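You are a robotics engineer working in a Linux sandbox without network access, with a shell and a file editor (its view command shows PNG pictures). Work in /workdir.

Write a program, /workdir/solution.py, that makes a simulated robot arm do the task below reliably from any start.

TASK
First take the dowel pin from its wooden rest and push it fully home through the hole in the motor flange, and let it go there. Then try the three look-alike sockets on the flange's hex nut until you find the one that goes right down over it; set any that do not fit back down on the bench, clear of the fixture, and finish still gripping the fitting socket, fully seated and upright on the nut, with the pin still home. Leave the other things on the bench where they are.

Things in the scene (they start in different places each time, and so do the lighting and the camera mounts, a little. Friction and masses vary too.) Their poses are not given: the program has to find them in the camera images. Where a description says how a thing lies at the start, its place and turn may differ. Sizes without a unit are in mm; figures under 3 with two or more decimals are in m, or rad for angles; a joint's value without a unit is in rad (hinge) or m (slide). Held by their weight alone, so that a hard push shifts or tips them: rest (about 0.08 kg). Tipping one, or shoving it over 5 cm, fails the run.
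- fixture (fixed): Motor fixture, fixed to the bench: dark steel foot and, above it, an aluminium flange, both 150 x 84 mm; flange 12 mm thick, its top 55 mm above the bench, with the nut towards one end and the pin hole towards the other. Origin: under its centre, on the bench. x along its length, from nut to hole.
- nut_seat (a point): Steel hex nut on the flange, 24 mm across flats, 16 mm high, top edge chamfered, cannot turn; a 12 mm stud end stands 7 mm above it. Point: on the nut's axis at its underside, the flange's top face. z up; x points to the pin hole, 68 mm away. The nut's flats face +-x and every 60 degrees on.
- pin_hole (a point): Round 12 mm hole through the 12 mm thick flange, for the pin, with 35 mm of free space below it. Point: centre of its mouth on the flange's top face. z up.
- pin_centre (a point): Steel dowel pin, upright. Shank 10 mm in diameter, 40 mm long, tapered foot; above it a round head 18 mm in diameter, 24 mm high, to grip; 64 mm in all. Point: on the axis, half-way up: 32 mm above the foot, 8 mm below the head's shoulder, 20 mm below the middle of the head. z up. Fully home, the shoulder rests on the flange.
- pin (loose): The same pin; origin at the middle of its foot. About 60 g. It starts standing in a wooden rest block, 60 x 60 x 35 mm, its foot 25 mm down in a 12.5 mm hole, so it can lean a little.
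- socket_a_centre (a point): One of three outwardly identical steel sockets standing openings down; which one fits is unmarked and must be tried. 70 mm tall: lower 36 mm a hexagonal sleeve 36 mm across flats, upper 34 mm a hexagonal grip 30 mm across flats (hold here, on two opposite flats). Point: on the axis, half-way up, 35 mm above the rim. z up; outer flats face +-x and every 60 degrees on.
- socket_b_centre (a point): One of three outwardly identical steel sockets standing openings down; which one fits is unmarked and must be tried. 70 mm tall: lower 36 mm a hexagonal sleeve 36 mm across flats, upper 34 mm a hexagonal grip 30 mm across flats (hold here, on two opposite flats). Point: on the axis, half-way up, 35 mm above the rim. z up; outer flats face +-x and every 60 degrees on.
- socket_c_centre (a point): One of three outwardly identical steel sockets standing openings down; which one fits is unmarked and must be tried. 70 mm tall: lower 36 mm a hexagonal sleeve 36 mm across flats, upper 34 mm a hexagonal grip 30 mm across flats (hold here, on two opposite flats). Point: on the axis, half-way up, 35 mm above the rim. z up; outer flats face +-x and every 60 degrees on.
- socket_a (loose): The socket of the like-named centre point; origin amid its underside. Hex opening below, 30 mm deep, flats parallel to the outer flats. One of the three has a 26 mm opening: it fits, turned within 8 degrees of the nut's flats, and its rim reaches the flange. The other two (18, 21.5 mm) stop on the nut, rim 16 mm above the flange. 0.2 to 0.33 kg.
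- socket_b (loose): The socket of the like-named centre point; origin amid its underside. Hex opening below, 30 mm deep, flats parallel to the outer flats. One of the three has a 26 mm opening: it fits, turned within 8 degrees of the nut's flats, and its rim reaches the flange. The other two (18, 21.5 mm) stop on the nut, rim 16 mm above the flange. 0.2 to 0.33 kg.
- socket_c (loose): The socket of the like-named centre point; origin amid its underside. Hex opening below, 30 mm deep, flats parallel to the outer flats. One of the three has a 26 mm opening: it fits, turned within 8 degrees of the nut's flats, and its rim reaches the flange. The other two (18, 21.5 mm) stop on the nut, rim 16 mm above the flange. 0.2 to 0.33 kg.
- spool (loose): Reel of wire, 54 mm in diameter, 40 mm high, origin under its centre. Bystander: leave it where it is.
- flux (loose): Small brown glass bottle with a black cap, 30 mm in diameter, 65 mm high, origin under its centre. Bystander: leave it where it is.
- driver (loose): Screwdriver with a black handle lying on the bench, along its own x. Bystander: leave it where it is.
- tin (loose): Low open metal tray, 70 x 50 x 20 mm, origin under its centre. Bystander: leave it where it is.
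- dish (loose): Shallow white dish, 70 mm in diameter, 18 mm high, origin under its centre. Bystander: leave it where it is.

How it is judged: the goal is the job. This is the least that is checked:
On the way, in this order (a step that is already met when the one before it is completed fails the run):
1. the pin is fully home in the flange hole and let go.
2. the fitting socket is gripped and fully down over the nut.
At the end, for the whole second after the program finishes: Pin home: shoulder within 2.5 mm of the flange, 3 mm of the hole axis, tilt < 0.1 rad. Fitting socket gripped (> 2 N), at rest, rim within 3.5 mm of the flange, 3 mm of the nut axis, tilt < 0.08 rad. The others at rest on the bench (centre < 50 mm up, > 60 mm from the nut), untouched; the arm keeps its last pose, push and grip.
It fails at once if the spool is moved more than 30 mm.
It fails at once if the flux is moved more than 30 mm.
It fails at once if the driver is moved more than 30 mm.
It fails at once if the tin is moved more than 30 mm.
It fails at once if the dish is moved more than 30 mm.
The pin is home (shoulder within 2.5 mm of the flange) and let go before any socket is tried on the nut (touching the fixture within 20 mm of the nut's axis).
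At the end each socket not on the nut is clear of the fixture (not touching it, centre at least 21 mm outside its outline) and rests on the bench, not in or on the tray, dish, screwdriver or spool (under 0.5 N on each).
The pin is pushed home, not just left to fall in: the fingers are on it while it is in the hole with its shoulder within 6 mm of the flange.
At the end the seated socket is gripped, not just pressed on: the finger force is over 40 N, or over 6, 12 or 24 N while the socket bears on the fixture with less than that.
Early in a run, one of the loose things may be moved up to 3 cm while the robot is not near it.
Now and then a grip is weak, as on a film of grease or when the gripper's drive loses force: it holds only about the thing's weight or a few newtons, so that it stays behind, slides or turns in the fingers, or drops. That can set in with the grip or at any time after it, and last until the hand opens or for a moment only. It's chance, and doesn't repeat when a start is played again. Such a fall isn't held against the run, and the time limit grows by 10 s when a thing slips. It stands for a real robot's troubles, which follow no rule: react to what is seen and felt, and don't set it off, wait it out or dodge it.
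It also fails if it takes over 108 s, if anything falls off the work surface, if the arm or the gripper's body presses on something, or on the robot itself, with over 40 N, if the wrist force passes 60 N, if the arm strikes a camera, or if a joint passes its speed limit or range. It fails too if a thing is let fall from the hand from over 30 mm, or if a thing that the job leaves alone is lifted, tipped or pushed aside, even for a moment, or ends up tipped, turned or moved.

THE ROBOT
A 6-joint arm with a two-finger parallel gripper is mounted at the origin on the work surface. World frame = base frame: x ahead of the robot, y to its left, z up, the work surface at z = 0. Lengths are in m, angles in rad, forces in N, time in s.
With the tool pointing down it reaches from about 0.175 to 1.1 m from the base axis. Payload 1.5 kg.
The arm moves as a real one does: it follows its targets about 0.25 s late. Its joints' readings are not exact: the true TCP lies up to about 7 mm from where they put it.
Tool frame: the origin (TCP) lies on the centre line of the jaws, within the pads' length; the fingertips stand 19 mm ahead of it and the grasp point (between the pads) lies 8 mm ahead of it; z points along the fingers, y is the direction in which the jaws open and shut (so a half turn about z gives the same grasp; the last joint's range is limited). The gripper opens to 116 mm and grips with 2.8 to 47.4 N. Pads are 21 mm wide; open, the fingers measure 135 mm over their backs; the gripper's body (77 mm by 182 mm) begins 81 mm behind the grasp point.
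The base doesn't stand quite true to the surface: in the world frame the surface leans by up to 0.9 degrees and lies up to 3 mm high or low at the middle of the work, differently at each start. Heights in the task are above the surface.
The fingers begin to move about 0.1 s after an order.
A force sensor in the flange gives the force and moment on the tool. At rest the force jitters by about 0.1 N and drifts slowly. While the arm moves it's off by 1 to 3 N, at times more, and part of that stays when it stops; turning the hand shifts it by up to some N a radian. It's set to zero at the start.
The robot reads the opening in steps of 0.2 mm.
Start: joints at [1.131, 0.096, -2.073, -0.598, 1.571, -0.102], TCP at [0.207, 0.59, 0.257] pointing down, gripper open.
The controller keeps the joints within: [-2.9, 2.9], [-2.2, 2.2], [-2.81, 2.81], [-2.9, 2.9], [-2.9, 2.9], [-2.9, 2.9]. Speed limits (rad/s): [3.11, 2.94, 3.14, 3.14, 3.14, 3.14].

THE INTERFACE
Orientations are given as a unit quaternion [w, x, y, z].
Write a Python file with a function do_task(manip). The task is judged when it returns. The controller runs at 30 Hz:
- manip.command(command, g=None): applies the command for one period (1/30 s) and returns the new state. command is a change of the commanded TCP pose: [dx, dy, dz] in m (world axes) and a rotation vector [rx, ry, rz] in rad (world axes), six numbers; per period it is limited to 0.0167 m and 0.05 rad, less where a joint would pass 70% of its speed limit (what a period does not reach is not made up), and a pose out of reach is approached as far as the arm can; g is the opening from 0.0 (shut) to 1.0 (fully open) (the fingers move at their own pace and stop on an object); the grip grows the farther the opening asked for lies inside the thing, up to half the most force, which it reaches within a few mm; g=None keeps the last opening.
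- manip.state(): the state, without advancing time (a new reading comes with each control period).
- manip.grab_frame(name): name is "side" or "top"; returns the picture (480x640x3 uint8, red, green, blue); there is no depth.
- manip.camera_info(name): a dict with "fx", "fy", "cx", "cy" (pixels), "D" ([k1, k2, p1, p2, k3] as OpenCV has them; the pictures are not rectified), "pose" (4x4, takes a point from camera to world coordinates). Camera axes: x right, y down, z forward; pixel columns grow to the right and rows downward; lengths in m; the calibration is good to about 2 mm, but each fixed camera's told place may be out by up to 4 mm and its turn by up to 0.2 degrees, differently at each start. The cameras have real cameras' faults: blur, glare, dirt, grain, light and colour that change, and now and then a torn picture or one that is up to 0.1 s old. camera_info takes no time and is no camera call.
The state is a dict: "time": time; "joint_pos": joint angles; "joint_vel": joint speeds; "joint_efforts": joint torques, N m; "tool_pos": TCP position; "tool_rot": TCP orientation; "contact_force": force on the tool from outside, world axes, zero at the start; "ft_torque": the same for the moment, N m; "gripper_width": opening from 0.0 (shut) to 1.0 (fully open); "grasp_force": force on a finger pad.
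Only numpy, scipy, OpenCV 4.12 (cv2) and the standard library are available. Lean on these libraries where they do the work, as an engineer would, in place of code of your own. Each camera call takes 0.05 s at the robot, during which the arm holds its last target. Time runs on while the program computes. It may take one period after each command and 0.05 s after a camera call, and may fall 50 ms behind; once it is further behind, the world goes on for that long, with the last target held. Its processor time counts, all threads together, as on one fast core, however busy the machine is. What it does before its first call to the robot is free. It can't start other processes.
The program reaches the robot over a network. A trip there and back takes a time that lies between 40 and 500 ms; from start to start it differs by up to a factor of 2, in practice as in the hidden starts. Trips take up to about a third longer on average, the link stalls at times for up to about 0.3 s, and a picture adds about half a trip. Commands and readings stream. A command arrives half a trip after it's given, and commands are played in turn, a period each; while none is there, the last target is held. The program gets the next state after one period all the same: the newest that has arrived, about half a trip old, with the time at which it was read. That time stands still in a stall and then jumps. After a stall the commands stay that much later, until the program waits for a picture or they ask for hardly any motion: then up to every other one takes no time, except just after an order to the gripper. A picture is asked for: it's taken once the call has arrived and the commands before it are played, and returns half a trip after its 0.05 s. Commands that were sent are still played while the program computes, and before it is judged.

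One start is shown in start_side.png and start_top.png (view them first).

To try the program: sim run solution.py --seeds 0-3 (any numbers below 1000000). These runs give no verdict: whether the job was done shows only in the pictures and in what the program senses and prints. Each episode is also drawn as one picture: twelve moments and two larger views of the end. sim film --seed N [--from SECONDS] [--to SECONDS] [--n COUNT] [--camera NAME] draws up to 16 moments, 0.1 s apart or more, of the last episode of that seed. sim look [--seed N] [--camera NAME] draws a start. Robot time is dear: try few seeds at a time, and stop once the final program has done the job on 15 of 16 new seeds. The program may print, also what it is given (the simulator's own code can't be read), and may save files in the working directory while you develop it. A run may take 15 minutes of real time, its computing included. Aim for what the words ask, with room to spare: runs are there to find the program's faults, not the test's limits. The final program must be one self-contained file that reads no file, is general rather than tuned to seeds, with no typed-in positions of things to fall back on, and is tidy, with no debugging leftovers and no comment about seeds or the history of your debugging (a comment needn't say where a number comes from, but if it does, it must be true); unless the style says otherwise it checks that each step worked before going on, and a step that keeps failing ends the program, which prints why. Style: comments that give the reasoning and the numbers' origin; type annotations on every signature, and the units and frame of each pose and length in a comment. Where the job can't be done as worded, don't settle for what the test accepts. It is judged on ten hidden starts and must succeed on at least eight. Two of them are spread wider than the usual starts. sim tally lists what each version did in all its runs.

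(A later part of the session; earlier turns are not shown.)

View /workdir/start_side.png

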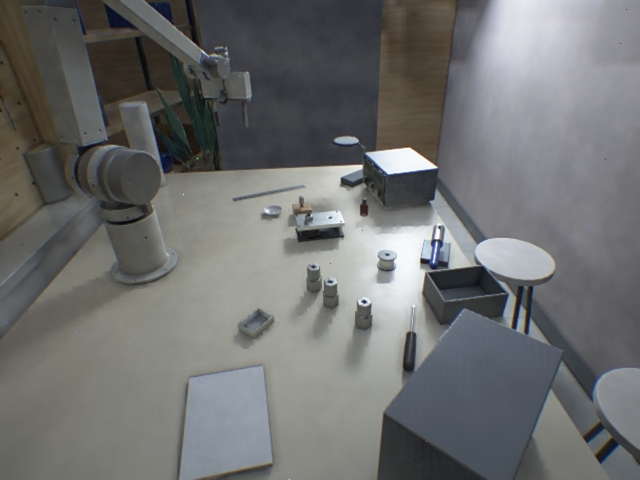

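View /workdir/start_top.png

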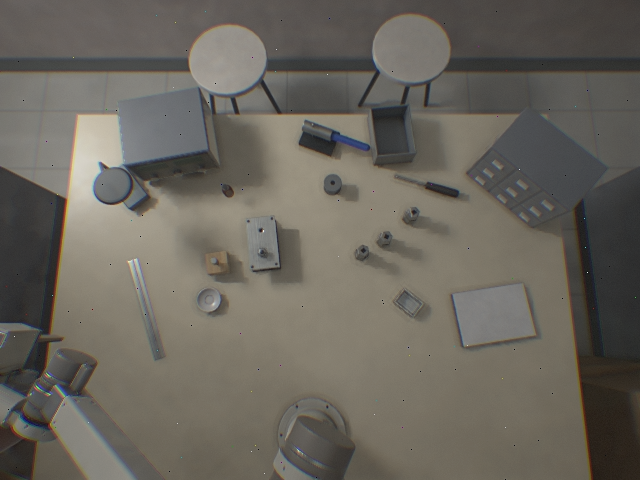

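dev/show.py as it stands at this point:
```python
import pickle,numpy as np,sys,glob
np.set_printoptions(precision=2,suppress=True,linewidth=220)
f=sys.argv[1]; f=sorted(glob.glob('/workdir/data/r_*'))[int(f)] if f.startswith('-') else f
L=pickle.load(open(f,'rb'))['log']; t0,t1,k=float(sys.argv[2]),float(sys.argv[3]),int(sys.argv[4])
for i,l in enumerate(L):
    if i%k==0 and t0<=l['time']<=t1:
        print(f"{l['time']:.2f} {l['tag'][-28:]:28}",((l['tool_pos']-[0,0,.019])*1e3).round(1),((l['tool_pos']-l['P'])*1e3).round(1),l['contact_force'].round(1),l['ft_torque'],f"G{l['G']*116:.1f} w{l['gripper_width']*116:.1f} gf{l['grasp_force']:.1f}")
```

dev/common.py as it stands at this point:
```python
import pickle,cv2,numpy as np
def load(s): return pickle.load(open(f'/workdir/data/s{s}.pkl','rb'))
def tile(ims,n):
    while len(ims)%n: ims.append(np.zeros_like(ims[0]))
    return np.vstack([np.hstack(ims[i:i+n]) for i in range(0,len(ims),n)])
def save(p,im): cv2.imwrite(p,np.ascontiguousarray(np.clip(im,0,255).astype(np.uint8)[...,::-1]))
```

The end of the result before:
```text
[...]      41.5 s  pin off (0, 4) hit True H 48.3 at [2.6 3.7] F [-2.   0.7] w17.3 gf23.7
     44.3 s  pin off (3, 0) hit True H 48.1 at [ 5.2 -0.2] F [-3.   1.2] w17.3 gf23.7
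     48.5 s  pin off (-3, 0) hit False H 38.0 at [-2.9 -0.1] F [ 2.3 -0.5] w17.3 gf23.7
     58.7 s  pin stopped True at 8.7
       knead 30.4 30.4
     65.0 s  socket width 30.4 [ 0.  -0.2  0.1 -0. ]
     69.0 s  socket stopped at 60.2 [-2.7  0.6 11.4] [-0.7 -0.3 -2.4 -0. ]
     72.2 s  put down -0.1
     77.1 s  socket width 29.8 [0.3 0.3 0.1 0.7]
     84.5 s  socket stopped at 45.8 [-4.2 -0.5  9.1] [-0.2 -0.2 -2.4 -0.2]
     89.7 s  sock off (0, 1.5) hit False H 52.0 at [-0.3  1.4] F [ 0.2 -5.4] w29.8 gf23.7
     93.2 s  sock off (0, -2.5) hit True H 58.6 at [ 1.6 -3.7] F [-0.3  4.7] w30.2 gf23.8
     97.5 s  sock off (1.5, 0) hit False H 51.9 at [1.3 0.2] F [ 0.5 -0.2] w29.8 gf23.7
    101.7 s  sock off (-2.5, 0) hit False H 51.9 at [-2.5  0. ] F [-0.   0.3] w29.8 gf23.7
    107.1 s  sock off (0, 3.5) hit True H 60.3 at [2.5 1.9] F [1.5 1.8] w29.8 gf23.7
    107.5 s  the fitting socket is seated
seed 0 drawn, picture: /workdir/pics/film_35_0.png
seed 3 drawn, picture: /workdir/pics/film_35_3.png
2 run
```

```bash
cd /workdir; python3 dev/show.py -2 19.0 21.6 2 | cut -c1-6,36-; echo; python3 dev/show.py -1 63.6 65.4 2 | cut -c1-6,36-; echo;  python3 dev/show.py -1 21.0 24 3 | cut -c1-6,36- | awk '{print $1,$(NF-2),$(NF-1),$NF}' | tr '\n' ';'; python3 - <<'E'
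import pickle,glob,numpy as np
L=pickle.load(open(sorted(glob.glob('data/r_*'))[-1],'rb'))['log']
F=np.array([l['contact_force'] for l in L]); d=np.linalg.norm(F,axis=1); i=d.argmax(); print(L[i]['time'],L[i]['tag'],F[i])
E
```

```text
19.04 [651.7 208.7  56.8] [0.1 0.4 0.8] [  7.2 -12.7  -0. ] [-0.45 -0.25 -0.14] G13.0 w37.6 gf0.0
19.12 [651.7 208.7  56.8] [0.1 0.4 0.8] [  6.9 -12.9   0.6] [-0.51 -0.17 -0.14] G13.0 w27.7 gf0.4
19.18 [651.7 208.7  56.8] [0.1 0.3 0.8] [  6.8 -13.3   1. ] [-0.56 -0.2  -0.14] G13.0 w20.3 gf0.3
19.26 [651.9 208.7  56.9] [0.3 0.4 0.9] [  6.9 -12.5  -0.5] [-0.47 -0.22 -0.14] G13.0 w17.9 gf23.1
19.32 [652.1 208.7  57.1] [0.5 0.4 1. ] [  7.1 -12.4  -0.8] [-0.47 -0.23 -0.14] G18.7 w17.9 gf23.1
19.38 [652.1 208.7  57.1] [0.5 0.4 1. ] [  6.9 -12.4  -0.5] [-0.47 -0.22 -0.13] G18.7 w17.9 gf23.1
19.46 [652.1 208.7  57.1] [0.5 0.4 1. ] [  6.9 -12.6  -0.6] [-0.47 -0.22 -0.14] G18.7 w17.9 gf23.1
19.52 [652.1 208.7  57.1] [0.5 0.4 1. ] [  7.4 -12.8  -0.7] [-0.45 -0.25 -0.14] G13.0 w18.0 gf11.5
19.59 [652.1 208.7  57.1] [0.5 0.4 1. ] [  7.2 -12.4  -0.8] [-0.44 -0.26 -0.13] G13.0 w18.6 gf3.9
19.66 [652.1 208.7  57.1] [0.5 0.4 1. ] [  7.1 -12.2  -0.6] [-0.44 -0.25 -0.13] G18.7 w18.6 gf3.0
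19.72 [652.1 208.7  57.1] [0.5 0.4 1. ] [  7.2 -12.6  -0.5] [-0.46 -0.25 -0.13] G18.7 w17.9 gf23.1
19.78 [652.1 208.7  57.1] [0.5 0.4 1. ] [  7.5 -12.3  -0.5] [-0.45 -0.24 -0.14] G18.7 w17.9 gf23.1
19.86 [652.1 208.7  57.1] [0.5 0.4 1. ] [  7.4 -12.5  -0.4] [-0.44 -0.25 -0.13] G13.0 w18.0 gf11.6
19.92 [652.1 208.7  57.1] [0.5 0.4 1. ] [  7.3 -12.5  -0.7] [-0.45 -0.25 -0.14] G13.0 w18.6 gf4.2
19.98 [652.1 208.7  57.1] [0.5 0.4 1. ] [  7.  -12.5  -0.7] [-0.44 -0.24 -0.14] G13.0 w18.6 gf3.1
20.05 [652.1 208.7  57.1] [0.5 0.4 1. ] [  7.1 -12.5  -0.8] [-0.44 -0.25 -0.15] G13.0 w17.9 gf23.1
20.12 [652.1 208.7  57.1] [0.5 0.4 1. ] [  7.1 -12.4  -0.6] [-0.43 -0.25 -0.13] G13.0 w17.9 gf23.1
20.18 [652.1 208.7  57.1] [0.5 0.4 1. ] [  7.3 -12.4  -0.7] [-0.44 -0.25 -0.13] G13.0 w17.9 gf23.1
20.26 [652.1 208.7  57.1] [0.5 0.4 0.7] [  7.4 -12.2  -0.6] [-0.43 -0.25 -0.13] G13.0 w17.9 gf23.1
20.31 [652.1 208.7  57.1] [ 0.5  0.4 -1.1] [  7.1 -12.2  -0.6] [-0.45 -0.24 -0.14] G13.0 w17.9 gf23.1
20.38 [652.1 208.7  57.1] [ 0.5  0.4 -5. ] [  7.3 -12.3  -0.6] [-0.43 -0.25 -0.14] G13.0 w17.9 gf23.1
20.45 [652.1 208.7  57.1] [  0.5   0.4 -10. ] [  7.3 -12.4  -0.5] [-0.44 -0.27 -0.15] G13.0 w17.9 gf23.1
20.52 [652.1 208.7  57.1] [  0.5   0.4 -14.5] [  7.2 -12.5  -0.6] [-0.43 -0.25 -0.13] G13.0 w17.9 gf23.1
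20.58 [652.1 208.7  57.1] [  0.5   0.4 -18.6] [  7.2 -12.3  -0.6] [-0.44 -0.24 -0.14] G13.0 w17.9 gf23.1
20.65 [652.1 208.7  57.5] [  0.5   0.4 -22.2] [  7.7 -12.4  -0.9] [-0.43 -0.29 -0.15] G13.0 w17.9 gf23.1
20.73 [651.4 208.6  59.8] [ -0.2   0.2 -23.8] [  6.9 -12.2  -1.9] [-0.43 -0.27 -0.15] G13.0 w17.9 gf23.1
20.79 [651.2 208.5  64. ] [ -0.4   0.2 -22.7] [  7.2 -12.7  -1.2] [-0.42 -0.28 -0.14] G13.0 w17.9 gf23.1
20.85 [651.2 208.5  68.3] [ -0.4   0.2 -19.5] [  7.2 -12.8  -0.4] [-0.42 -0.24 -0.13] G13.0 w17.9 gf23.1
20.92 [651.2 208.5  73.1] [ -0.5   0.2 -14.1] [  6.7 -12.5  -1.6] [-0.43 -0.27 -0.14] G13.0 w17.9 gf23.1
20.98 [651.1 208.5  77.5] [-0.5  0.2 -8.8] [  7.1 -13.   -0.7] [-0.42 -0.26 -0.12] G13.0 w17.9 gf23.1
21.05 [651.5 208.6  81.5] [-0.1  0.3 -4.6] [  6.8 -12.5  -0.7] [-0.43 -0.25 -0.13] G13.0 w17.9 gf23.1
21.12 [652.  208.7  84.8] [ 0.4  0.4 -3.6] [  7.2 -12.3  -0.5] [-0.43 -0.24 -0.14] G13.0 w17.9 gf23.1
21.18 [652.2 208.8  86.1] [ 0.6  0.4 -9.6] [  7.1 -12.1  -0.5] [-0.43 -0.24 -0.14] G13.0 w17.9 gf23.1
21.26 [652.  208.7  86.5] [  0.4   0.4 -20.7] [  7.4 -12.5  -0.6] [-0.42 -0.25 -0.13] G13.0 w17.9 gf23.1
21.32 [651.7 208.7  86.6] [  0.    0.4 -32.8] [  7.3 -12.3  -1.2] [-0.42 -0.25 -0.13] G13.0 w17.9 gf23.1
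21.38 [651.2 208.6  87.5] [ -0.5   0.3 -42.6] [  7.1 -12.1  -1.4] [-0.42 -0.27 -0.13] G13.0 w17.9 gf23.1
21.46 [650.5 208.5  91.3] [ -0.5   1.3 -48.3] [  6.8 -12.   -2.1] [-0.42 -0.23 -0.13] G13.0 w17.9 gf23.1
21.52 [650.7 208.5  98.3] [  3.9  10.1 -47.6] [  6.5 -11.9  -1.7] [-0.44 -0.23 -0.13] G13.0 w17.9 gf23.1
21.58 [651.3 208.6 106.6] [ 14.7  31.3 -40.6] [  6.6 -11.9  -1.5] [-0.45 -0.25 -0.13] G13.0 w17.9 gf23.1

63.66 [ 482.9 -131.7   38. ] [0.1 0.4 0.7] [-1.5 -3.3 -0.5] [-0.06  0.02 -0.02] G25.0 w52.1 gf0.0
63.73 [ 482.9 -131.7   38. ] [0.1 0.4 0.7] [-1.6 -3.3  0. ] [-0.06  0.02 -0.02] G25.0 w52.1 gf0.0
63.79 [ 482.9 -131.7   38. ] [0.1 0.4 0.7] [-1.3 -3.3  0.1] [-0.06  0.01 -0.03] G25.0 w52.1 gf0.0
63.86 [ 482.9 -131.7   38. ] [0.1 0.4 0.7] [-1.9 -3.2 -0.2] [-0.05  0.   -0.03] G25.0 w49.2 gf0.0
63.92 [ 482.9 -131.7   38. ] [0.1 0.4 0.7] [-1.4 -3.2  0. ] [-0.05  0.02 -0.01] G25.0 w42.0 gf0.0
63.99 [ 482.9 -131.7   38. ] [0.1 0.4 0.7] [-1.6 -3.1 -0.3] [-0.05  0.03 -0.01] G25.0 w33.6 gf0.0
64.06 [ 482.9 -131.7   38. ] [0.1 0.4 0.8] [-1.7 -3.2 -1.2] [ 0.03  0.06 -0.02] G25.0 w30.4 gf23.7
64.12 [ 482.9 -131.7   38. ] [0.1 0.4 0.8] [-1.6 -3.  -1.3] [ 0.02  0.02 -0.02] G31.2 w30.4 gf23.7
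64.19 [ 482.9 -131.7   38. ] [0.1 0.4 0.7] [-1.4 -2.9 -1.5] [ 0.02  0.02 -0.02] G31.2 w30.4 gf23.7
64.26 [ 482.9 -131.7   38. ] [0.1 0.4 0.8] [-1.6 -3.  -1.5] [ 0.03 -0.   -0.01] G31.2 w30.4 gf23.7
64.32 [ 482.9 -131.7   38. ] [0.1 0.4 0.8] [-1.5 -3.3 -1.2] [ 0.02 -0.01 -0.02] G25.0 w30.4 gf23.7
64.39 [ 482.9 -131.7   38. ] [0.1 0.4 0.8] [-1.6 -3.4 -0.9] [-0.08  0.09 -0.02] G25.0 w31.0 gf0.9
64.46 [ 482.9 -131.7   38. ] [0.1 0.4 0.8] [-1.5 -3.1 -0.3] [-0.05  0.05 -0.01] G31.2 w31.2 gf0.0
64.53 [ 482.9 -131.7   38. ] [0.1 0.4 0.8] [-1.8 -3.2 -0.3] [-0.04 -0.01 -0.01] G31.2 w30.8 gf4.5
64.59 [ 482.9 -131.7   38. ] [0.1 0.4 0.8] [-1.5 -3.1 -0. ] [ 0.   -0.02 -0.01] G31.2 w30.4 gf23.7
64.66 [ 482.9 -131.7   38. ] [0.1 0.4 0.8] [-1.4 -3.  -0.2] [ 0.01 -0.01 -0.01] G25.0 w30.4 gf23.7
64.72 [ 482.9 -131.7   38. ] [0.1 0.4 0.8] [-1.6 -3.2 -0.1] [-0.08  0.07 -0.02] G25.0 w31.0 gf0.7
64.79 [ 482.9 -131.7   38. ] [0.1 0.4 0.8] [-1.5 -3.3 -0.1] [-0.06  0.04 -0.02] G25.0 w31.2 gf0.0
64.86 [ 482.9 -131.7   38. ] [0.1 0.4 0.8] [-1.7 -3.3 -0.2] [-0.07  0.01 -0.01] G25.0 w30.8 gf3.9
64.92 [ 482.9 -131.7   38. ] [0.1 0.4 0.8] [-2.  -2.9  0.1] [ 0.01  0.   -0.01] G25.0 w30.4 gf23.7
64.99 [ 482.9 -131.7   38. ] [0.1 0.4 0.8] [-1.7 -3.2  0.1] [ 0.01  0.01 -0.01] G25.0 w30.4 gf23.7
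65.06 [ 482.9 -131.7   38. ] [0.1 0.4 0. ] [-1.8 -2.9 -0. ] [ 0.01 -0.   -0.02] G25.0 w30.4 gf23.7
65.12 [ 482.9 -131.7   38. ] [ 0.1  0.4 -4.6] [-1.8 -3.   0.4] [ 0.01 -0.   -0.01] G25.0 w30.4 gf23.7
65.19 [ 482.9 -131.7   38. ] [  0.1   0.4 -14.3] [-1.8 -2.8  0.1] [ 0.    0.01 -0.01] G25.0 w30.4 gf23.7
65.26 [ 482.9 -131.7   38. ] [  0.1   0.4 -26.7] [-1.8 -3.2  0.2] [ 0.01  0.01 -0.01] G25.0 w30.4 gf23.7
65.26 [ 482.9 -131.7   38. ] [  0.1   0.4 -38.1] [-1.8 -3.2  0.2] [ 0.01  0.01 -0.01] G25.0 w30.4 gf23.7
65.39 [ 482.8 -131.7   38.5] [  0.    0.5 -47.8] [-0.9 -3.4 -3.2] [-0.06 -0.1  -0.02] G25.0 w30.4 gf23.7

21.08 G13.0 w42.0 gf0.0;21.19 G13.0 w39.1 gf0.0;21.28 G13.0 w28.9 gf0.0;21.39 G13.0 w17.7 gf23.2;21.49 G18.5 w17.7 gf23.1;21.59 G18.5 w17.7 gf23.1;21.69 G13.0 w17.7 gf23.1;21.79 G13.0 w18.4 gf4.6;21.89 G18.5 w18.0 gf11.8;21.99 G13.0 w17.7 gf23.2;22.08 G13.0 w18.2 gf7.3;22.19 G13.0 w18.6 gf3.8;22.29 G13.0 w17.7 gf23.2;22.39 G13.0 w17.7 gf23.2;22.49 G13.0 w17.7 gf23.2;22.59 G13.0 w17.7 gf23.2;22.69 G13.0 w17.7 gf23.2;22.79 G13.0 w17.7 gf23.2;22.89 G13.0 w17.7 gf23.2;22.99 G13.0 w17.7 gf23.2;23.09 G13.0 w17.7 gf23.2;23.18 G13.0 w17.7 gf23.2;23.29 G13.0 w17.7 gf23.2;23.39 G13.0 w17.7 gf23.2;23.48 G13.0 w17.7 gf23.2;23.59 G13.0 w17.7 gf23.2;23.69 G13.0 w17.7 gf23.2;23.77 G13.0 w17.7 gf23.2;23.89 G13.0 w17.7 gf23.2;23.98 G13.0 w17.7 gf23.2;8.8083 run.feel_fixture.wait [-30.7615521   -2.49485965  43.69620488]
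```

```bash
cd /workdir; python3 dev/show.py -1 2.8 4.8 4 | cut -c1-6,36-;  python3 dev/show.py -1 8.2 9.1 1 | cut -c1-6,36-; echo; python3 dev/show.py -1 16.9 19.2 3 | cut -c1-6,36-
```

```text
2.88 r486.4  28.5 104.1] [-2.9  8.7 40.4] [ 0.9 -2.6 -0.3] [-0.09 -0.06 -0.01] G56.0 w56.0 gf0.0
3.02 r489.4  22.6  88.5] [ 0.2  2.8 21.8] [ 0.4 -1.7 -0.5] [-0.04  0.   -0.01] G56.0 w56.0 gf0.0
3.14 f490.7  21.4  77.4] [ 1.5  1.6 10.4] [ 0.2 -1.2 -0.4] [-0.01 -0.03 -0.  ] G56.0 w56.0 gf0.0
3.28 f491.   20.9  71.4] [1.7 1.1 4.4] [ 0.6 -1.3 -0.3] [-0.01 -0.01 -0.01] G56.0 w56.0 gf0.0
3.42 f491.4  20.6  70.5] [2.1 0.7 3.5] [ 0.3 -1.1 -0.1] [-0.02 -0.01 -0.  ] G56.0 w56.0 gf0.0
3.54 f491.4  20.4  69.9] [2.1 0.5 2.9] [ 0.4 -0.8  0.2] [-0.02 -0.02 -0.01] G56.0 w56.0 gf0.0
3.67 f490.2  20.3  68.7] [0.9 0.5 1.7] [ 0.2 -1.3 -0.3] [-0.01  0.   -0.  ] G56.0 w56.0 gf0.0
3.82 r489.6  20.3  68.1] [0.3 0.4 1.1] [ 0.6 -1.1 -0. ] [-0.   -0.   -0.01] G56.0 w56.0 gf0.0
3.94 r489.6  20.3  68. ] [0.3 0.4 1. ] [ 0.1 -0.9 -0.2] [ 0.   -0.02 -0.01] G56.0 w56.0 gf0.0
4.08 r489.6  20.3  67.9] [0.3 0.4 0.9] [ 0.3 -1.  -0.2] [-0.01 -0.   -0.01] G56.0 w56.0 gf0.0
4.22 r489.6  20.3  67.9] [0.6 0.8 1.9] [ 0.4 -1.  -0.3] [-0.02  0.01 -0.02] G56.0 w56.0 gf0.0
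4.34 r489.5  20.3  67.9] [0.6 0.9 2.6] [ 0.3 -0.9 -0.1] [-0.01 -0.01 -0.  ] G56.0 w56.0 gf0.0
4.47 r489.7  20.2  67.8] [0.8 0.9 2.6] [ 0.3 -0.9 -0.1] [-0.   -0.01 -0.01] G56.0 w56.0 gf0.0
4.62 r489.2  20.1  66.8] [0.4 0.8 2.1] [ 0.4 -1.1 -0.1] [-0.03 -0.01 -0.02] G56.0 w56.0 gf0.0
4.74 r488.8  19.8  66. ] [-0.1  0.5  2.1] [ 0.4 -0.9 -0. ] [-0.02 -0.01 -0.01] G56.0 w56.0 gf0.0
8.22 r488.8  19.7  50.9] [-0.4  0.   2.5] [ 0.4 -1.3 -0.2] [-0.03 -0.01 -0.01] G56.0 w56.0 gf0.0
8.25 r488.9  19.7  50.8] [-0.4  0.   2.5] [ 0.5 -1.1 -0.3] [-0.01 -0.01 -0.02] G56.0 w56.0 gf0.0
8.28 r488.9  19.7  50.6] [-0.4  0.   2.6] [ 0.2 -1.1 -0.1] [-0.01 -0.01 -0.01] G56.0 w56.0 gf0.0
8.32 r488.9  19.7  50.4] [-0.4  0.   2.5] [ 0.4 -1.5 -0.1] [-0.02 -0.01 -0.  ] G56.0 w56.0 gf0.0
8.35 r488.9  19.7  50.3] [-0.4  0.   2.5] [ 0.8 -1.3 -0.2] [-0.01 -0.02 -0.  ] G56.0 w56.0 gf0.0
8.38 r488.9  19.7  50.1] [-0.4  0.   2.5] [ 0.4 -1.5  0.1] [-0.01 -0.01 -0.01] G56.0 w56.0 gf0.0
8.42 r488.9  19.7  49.9] [-0.4  0.   2.5] [ 0.5 -1.4 -0.3] [-0.02 -0.02 -0.01] G56.0 w56.0 gf0.0
8.43 r488.9  19.7  49.8] [-0.5  0.   2.6] [ 0.6 -1.4  0. ] [-0.02 -0.01  0.  ] G56.0 w56.0 gf0.0
8.47 r488.8  19.7  49.6] [-0.5  0.   2.5] [ 0.5 -1.4  0. ] [-0.02  0.   -0.01] G56.0 w56.0 gf0.0
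8.51 r488.8  19.7  49.4] [-0.5  0.   2.5] [ 0.5 -1.6 -0.2] [-0.01 -0.01 -0.  ] G56.0 w56.0 gf0.0
8.54 r488.8  19.7  49.3] [-0.5  0.   2.5] [ 0.4 -1.4 -0.1] [-0.03 -0.   -0.01] G56.0 w56.0 gf0.0
8.58 r488.9  19.7  49.1] [-0.5  0.   2.5] [-4.3 -1.6  8.2] [0.13 1.14 0.13] G56.0 w56.0 gf4.2
8.62 r488.9  19.7  49.1] [-0.4 -0.  -4.2] [-12.1  -1.7  18.3] [0.29 2.88 0.28] G56.0 w56.0 gf9.4
8.64 r488.9  19.7  49.1] [-0.4 -0.  -4.2] [-15.4  -2.   22.9] [0.35 3.61 0.35] G56.0 w56.0 gf11.6
8.68 r488.9  19.7  49.1] [-0.4 -0.  -4.2] [-18.   -1.8  26.3] [0.39 4.28 0.38] G56.0 w56.0 gf13.4
8.72 r488.9  19.7  49.1] [-0.4 -0.  -4.2] [-21.2  -2.   30.3] [0.45 4.94 0.44] G56.0 w56.0 gf15.5
8.74 r488.9  19.7  49. ] [-0.4 -0.  -4.2] [-24.1  -2.   34.7] [0.52 5.69 0.47] G56.0 w56.0 gf17.7
8.78 r489.   19.7  49. ] [-0.4 -0.  -4.2] [-29.2  -2.1  41.9] [0.6  6.85 0.54] G56.0 w56.0 gf21.2
8.81 r489.   19.7  49. ] [-0.4 -0.  -4.2] [-30.8  -2.5  43.7] [0.64 7.23 0.55] G56.0 w56.0 gf22.3
8.85 r489.   19.7  49. ] [-0.4 -0.  -4.2] [-30.7  -2.5  43.5] [0.63 7.19 0.54] G56.0 w56.0 gf22.1
8.88 r489.   19.7  49. ] [-0.4 -0.  -4.2] [-30.6  -2.4  42.9] [0.63 7.14 0.55] G56.0 w56.0 gf21.9
8.90 r489.   19.7  49. ] [-0.4 -0.  -4.2] [-26.9  -2.3  35.6] [0.54 6.36 0.6 ] G56.0 w56.0 gf18.3
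8.93 r489.   19.7  49.1] [-0.4 -0.  -4.1] [-15.8  -2.   15.6] [0.24 3.76 0.48] G56.0 w56.0 gf8.1
8.98 r489.2  19.7  49.5] [-0.2 -0.  -3.8] [ 0.6 -1.2 -0.2] [-0.02  0.01 -0.01] G56.0 w56.0 gf0.0
9.02 r489.3  19.6  49.7] [-0.  -0.  -3.5] [ 1.2 -1.2 -0. ] [-0.02 -0.05 -0.02] G46.0 w56.0 gf0.0
9.05 r489.1  19.6  49.9] [-0.2 -0.  -3.4] [ 0.4 -0.7 -0.8] [-0.02 -0.01 -0.01] G46.0 w56.0 gf0.0
9.08 r488.8  19.7  50. ] [-0.5  0.  -3.3] [ 0.7 -0.7 -0.6] [-0.   -0.01 -0.01] G46.0 w56.0 gf0.0

16.97 [475.4 106.7  90.5] [  23.  -157.4    0.3] [-0.8  0.2  0.2] [-0.01  0.02 -0.01] G42.0 w42.0 gf0.0
17.07 [470.4 148.4  93. ] [  23.9 -155.3    2.8] [-0.7  0.8  0.4] [0.   0.02 0.  ] G42.0 w42.0 gf0.0
17.18 [465.1 187.4  93.7] [  24.4 -155.9    3.5] [-0.   0.9 -1.4] [-0.    0.01  0.01] G42.0 w42.0 gf0.0
17.27 [459.4 226.4  93.8] [  23.7 -150.9    5.2] [-0.1 -1.4 -2.1] [-0.    0.02  0.  ] G42.0 w42.0 gf0.0
17.38 [453.7 265.6  93.9] [  19.1 -119.5   14.9] [ 0.2 -1.1 -0.7] [0.   0.02 0.02] G42.0 w42.0 gf0.0
17.48 [448.  304.6  94. ] [ 12.2 -72.   29.6] [-0.5 -0.  -0.9] [0.02 0.02 0.01] G42.0 w42.0 gf0.0
17.57 [443.1 339.7  93.3] [  7.  -34.9  41. ] [-1.5  1.8  0.3] [0.1  0.02 0.02] G42.0 w42.0 gf0.0
17.68 [438.2 361.4  87.5] [  2.1 -13.2  40.6] [-0.8  0.5  0.5] [ 0.1   0.06 -0.  ] G42.0 w42.0 gf0.0
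17.77 [436.4 369.4  78. ] [ 0.3 -5.2 29.1] [-0.   1.   0.3] [0.06 0.02 0.01] G42.0 w42.0 gf0.0
17.88 [435.6 371.2  64.1] [-0.5 -3.4 13.9] [-1.2  0.8 -0.4] [0.03 0.01 0.  ] G42.0 w42.0 gf0.0
18.58 [436.3 375.   51.2] [0.2 0.3 1. ] [-0.2 -0.4 -0.4] [ 0.01  0.01 -0.  ] G13.0 w42.0 gf0.0
18.69 [436.3 375.   51.1] [0.2 0.4 0.8] [-0.5  0.  -0.3] [0.01 0.02 0.01] G13.0 w42.0 gf0.0
18.78 [436.2 375.   51. ] [0.1 0.4 0.8] [-0.2 -0.1 -0.4] [-0. -0. -0.] G13.0 w41.4 gf0.0
18.88 [436.2 375.   51. ] [0.1 0.4 0.8] [-0.1  0.  -0.4] [0.   0.   0.01] G13.0 w31.9 gf0.0
18.99 [436.2 375.   51. ] [0.1 0.4 0.8] [-0.5 -0.   0.1] [-0.02  0.14  0.  ] G13.0 w18.2 gf0.5
19.09 [436.2 375.   51. ] [0.1 0.4 0.8] [-0.7 -0.1  0. ] [-0.02  0.08  0.01] G13.0 w17.3 gf23.7
19.19 [436.3 375.   51. ] [0.1 0.4 0.8] [-0.3  0.1  0.1] [ 0.02 -0.05  0.01] G42.0 w17.5 gf17.7
```

```bash
cd /workdir; python3 - <<'E'
import pickle,glob,numpy as np
from scipy.spatial.transform import Rotation as Ro
np.set_printoptions(precision=1,suppress=True,linewidth=200)
for k in(-3,-2,-1):
    L=pickle.load(open(sorted(glob.glob('data/r_*'))[k],'rb'))['log']; print('run',k)
    F=np.array([l['contact_force'] for l in L]);T=np.array([l['ft_torque'] for l in L]); fd=np.array(['feel_down' in l['tag'] for l in L]).astype(int)
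    for a,b in zip(np.flatnonzero(np.diff(fd)==1)+1,np.flatnonzero(np.diff(np.r_[fd,0])==-1)):
        f=F[a:b+15]-F[a:a+12].mean(0); t=T[a:b+15]-T[a:a+12].mean(0); R=Ro.from_quat(np.roll(L[b]['tool_rot'],-1)); m=f[:,2]>4
        s=f"{L[b]['time']:.1f} {L[b]['tag'][-30:]} peak {np.linalg.norm(f,axis=1).max():.0f} {f[np.linalg.norm(f,axis=1).argmax()]}"
        if m.sum()>4:
            fl=R.inv().apply(f[m]); tl=R.inv().apply(t[m]); o=[]
            for Lz in(.25,.26,.27):
                ry=((tl[:,0]+Lz*fl[:,1])@fl[:,2])/(fl[:,2]@fl[:,2]); rx=((Lz*fl[:,0]-tl[:,1])@fl[:,2])/(fl[:,2]@fl[:,2]); o.append(np.array([rx,-ry])*1e3)
            s+=f" n{m.sum()} cop {o}"
        print(s)
E
```

```text
run -3
7.4 run.feel_fixture.feel_down peak 34 [-17.4  -6.5  28.6] n12 cop [array([14.9, 22.8]), array([20.4, 19. ]), array([25.8, 15.3])]
29.4 home_pin.insert_pin.feel_down peak 2 [0.4 0.2 2. ]
41.3 at_socket.try_socket.feel_down peak 18 [-5.5 -3.8 17.1] n17 cop [array([11.7, -2.9]), array([10.9,  0.5]), array([10.1,  4. ])]
44.9 seat_socket.put_back.feel_down peak 15 [-2.2  0.6 14.4] n8 cop [array([ 7.8, -9.5]), array([ 8.9, -8.4]), array([10. , -7.3])]
run -2
8.0 run.feel_fixture.feel_down peak 32 [-16.8   0.5  27.3] n9 cop [array([11.4, 31.2]), array([17.5, 30.7]), array([23.5, 30.3])]
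25.7 ins._trials.feel_down peak 13 [-1.  -0.3 12.9] n29 cop [array([ 4.8, -7. ]), array([ 5.4, -6.6]), array([ 5.9, -6.2])]
30.8 ins._trials.feel_down peak 5 [2.2 4.1 1. ]
34.9 ins._trials.feel_down peak 17 [-1.7 -0.6 16.7] n21 cop [array([ 2.7, -8. ]), array([ 3.3, -7.3]), array([ 3.9, -6.6])]
38.9 ins._trials.feel_down peak 1 [-0.5 -1.   0.6]
42.2 ins._trials.feel_down peak 15 [-1.5 -0.7 14.6] n22 cop [array([-5.3, -0.5]), array([-4.7,  0.5]), array([-4.1,  1.5])]
45.2 ins._trials.feel_down peak 16 [-0.9 -1.1 16. ] n22 cop [array([ 2.2, -6.8]), array([ 2.6, -6. ]), array([ 3. , -5.2])]
48.8 ins.insert_pin.feel_down peak 10 [-1.2 -0.1  9.8] n13 cop [array([-3.7, -4.9]), array([-3. , -4.3]), array([-2.3, -3.6])]
run -1
8.6 run.feel_fixture.feel_down peak 54 [-31.1  -1.5  43.8] n12 cop [array([24.4, 12.3]), array([30.5,  8.5]), array([36.6,  4.7])]
28.3 ins._trials.feel_down peak 1 [-0.5 -0.7 -0. ]
33.3 ins._trials.feel_down peak 7 [-2.7 -5.8  1.5]
38.1 ins._trials.feel_down peak 9 [-3.9  7.2  2.3]
41.5 ins._trials.feel_down peak 12 [-2.2  0.7 11.8] n37 cop [array([-0.9, -0.8]), array([ 0.8, -1.4]), array([ 2.5, -2.1])]
44.3 ins._trials.feel_down peak 13 [-3.4  1.  12.9] n28 cop [array([2.9, 0.8]), array([ 5.2, -0.2]), array([ 7.6, -1.3])]
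48.5 ins._trials.feel_down peak 3 [ 3.  -0.5  0.9]
58.7 ins.insert_pin.feel_down peak 27 [-12.5  -0.4  24.2] n12 cop [array([18.3, -4.5]), array([23.1, -4.7]), array([27.9, -4.8])]
69.0 tr.try_socket.feel_down peak 19 [-4.1  0.5 18.8] n16 cop [array([-0.1, -9. ]), array([ 0.4, -6.8]), array([ 0.8, -4.7])]
72.2 seat_socket.put_back.feel_down peak 18 [-4.2  1.3 17.7] n9 cop [array([-2.3, -0. ]), array([-1.3,  2.3]), array([-0.4,  4.6])]
84.5 tr.try_socket.feel_down peak 13 [-5.6  0.2 11.8] n21 cop [array([14.7,  3. ]), array([18. ,  0.4]), array([21.3, -2.3])]
89.7 tr._trials.feel_down peak 6 [-0.2  0.8  5.8] n7 cop [array([-23.9,  -5.5]), array([-24.1,  -6.9]), array([-24.3,  -8.2])]
93.2 tr._trials.feel_down peak 13 [-3.3  3.5 11.9] n38 cop [array([-0.4, 19.1]), array([ 0., 14.]), array([0.4, 9. ])]
97.5 tr._trials.feel_down peak 9 [-0.1  2.   8.9] n12 cop [array([-15.5,  18.6]), array([-16.5,  16.5]), array([-17.4,  14.3])]
101.7 tr._trials.feel_down peak 10 [-2.8 -0.1  9.6] n7 cop [array([21.2,  3.5]), array([23.2,  1.8]), array([25.1,  0.1])]
107.1 tr._trials.feel_down peak 12 [ 0.2  2.7 11.8] n90 cop [array([-4. , -5.3]), array([-5.1, -6.8]), array([-6.2, -8.4])]
```

```bash
cd /workdir/dev; python3 - <<'E'
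from common import *
import glob
n=0
for s in range(28):
    d=load(s)
    for c in('top','side'):
        g=[cv2.GaussianBlur(f.mean(2).astype(np.float32),(0,0),1.2) for f in d[c]]; g=[a-cv2.GaussianBlur(a,(0,0),5) for a in g]; m=np.median(g,0)
        for i,a in enumerate(g):
            r=np.sqrt(((a-m)**2).reshape(24,-1).mean(1))/np.sqrt((m**2).reshape(24,-1).mean(1)); n+=1
            if r.max()>.6: print(s,c,i,r.round(1))
print(n)
ims=[]
for f in sorted(glob.glob('../data/r_*'))[-3:]:
    P=pickle.load(open(f,'rb'))['pics']; print([round(p[0],1) for p in P]); ims+=[P[i][2][100:400,120:520]*1.3 for i in(0,2,4,-1)]
save('/tmp/a.png',tile(ims,4))
E
```

View /tmp/a.png

```text
20 top 2 [1.  0.5 0.5 0.2 0.1 0.2 0.2 0.2 0.5 0.3 0.1 0.3 0.3 0.1 0.4 0.4 0.2 0.1
 0.2 0.1 0.3 0.5 0.2 0.2]
168
[0.2, 0.4, 12.6, 12.9, 14.7, 14.9, 29.9, 30.2]
[0.2, 0.4, 13.9, 14.1, 16.1, 16.3]
[0.2, 0.5, 15.7, 16.0, 18.1, 18.4, 59.3, 59.6]
```

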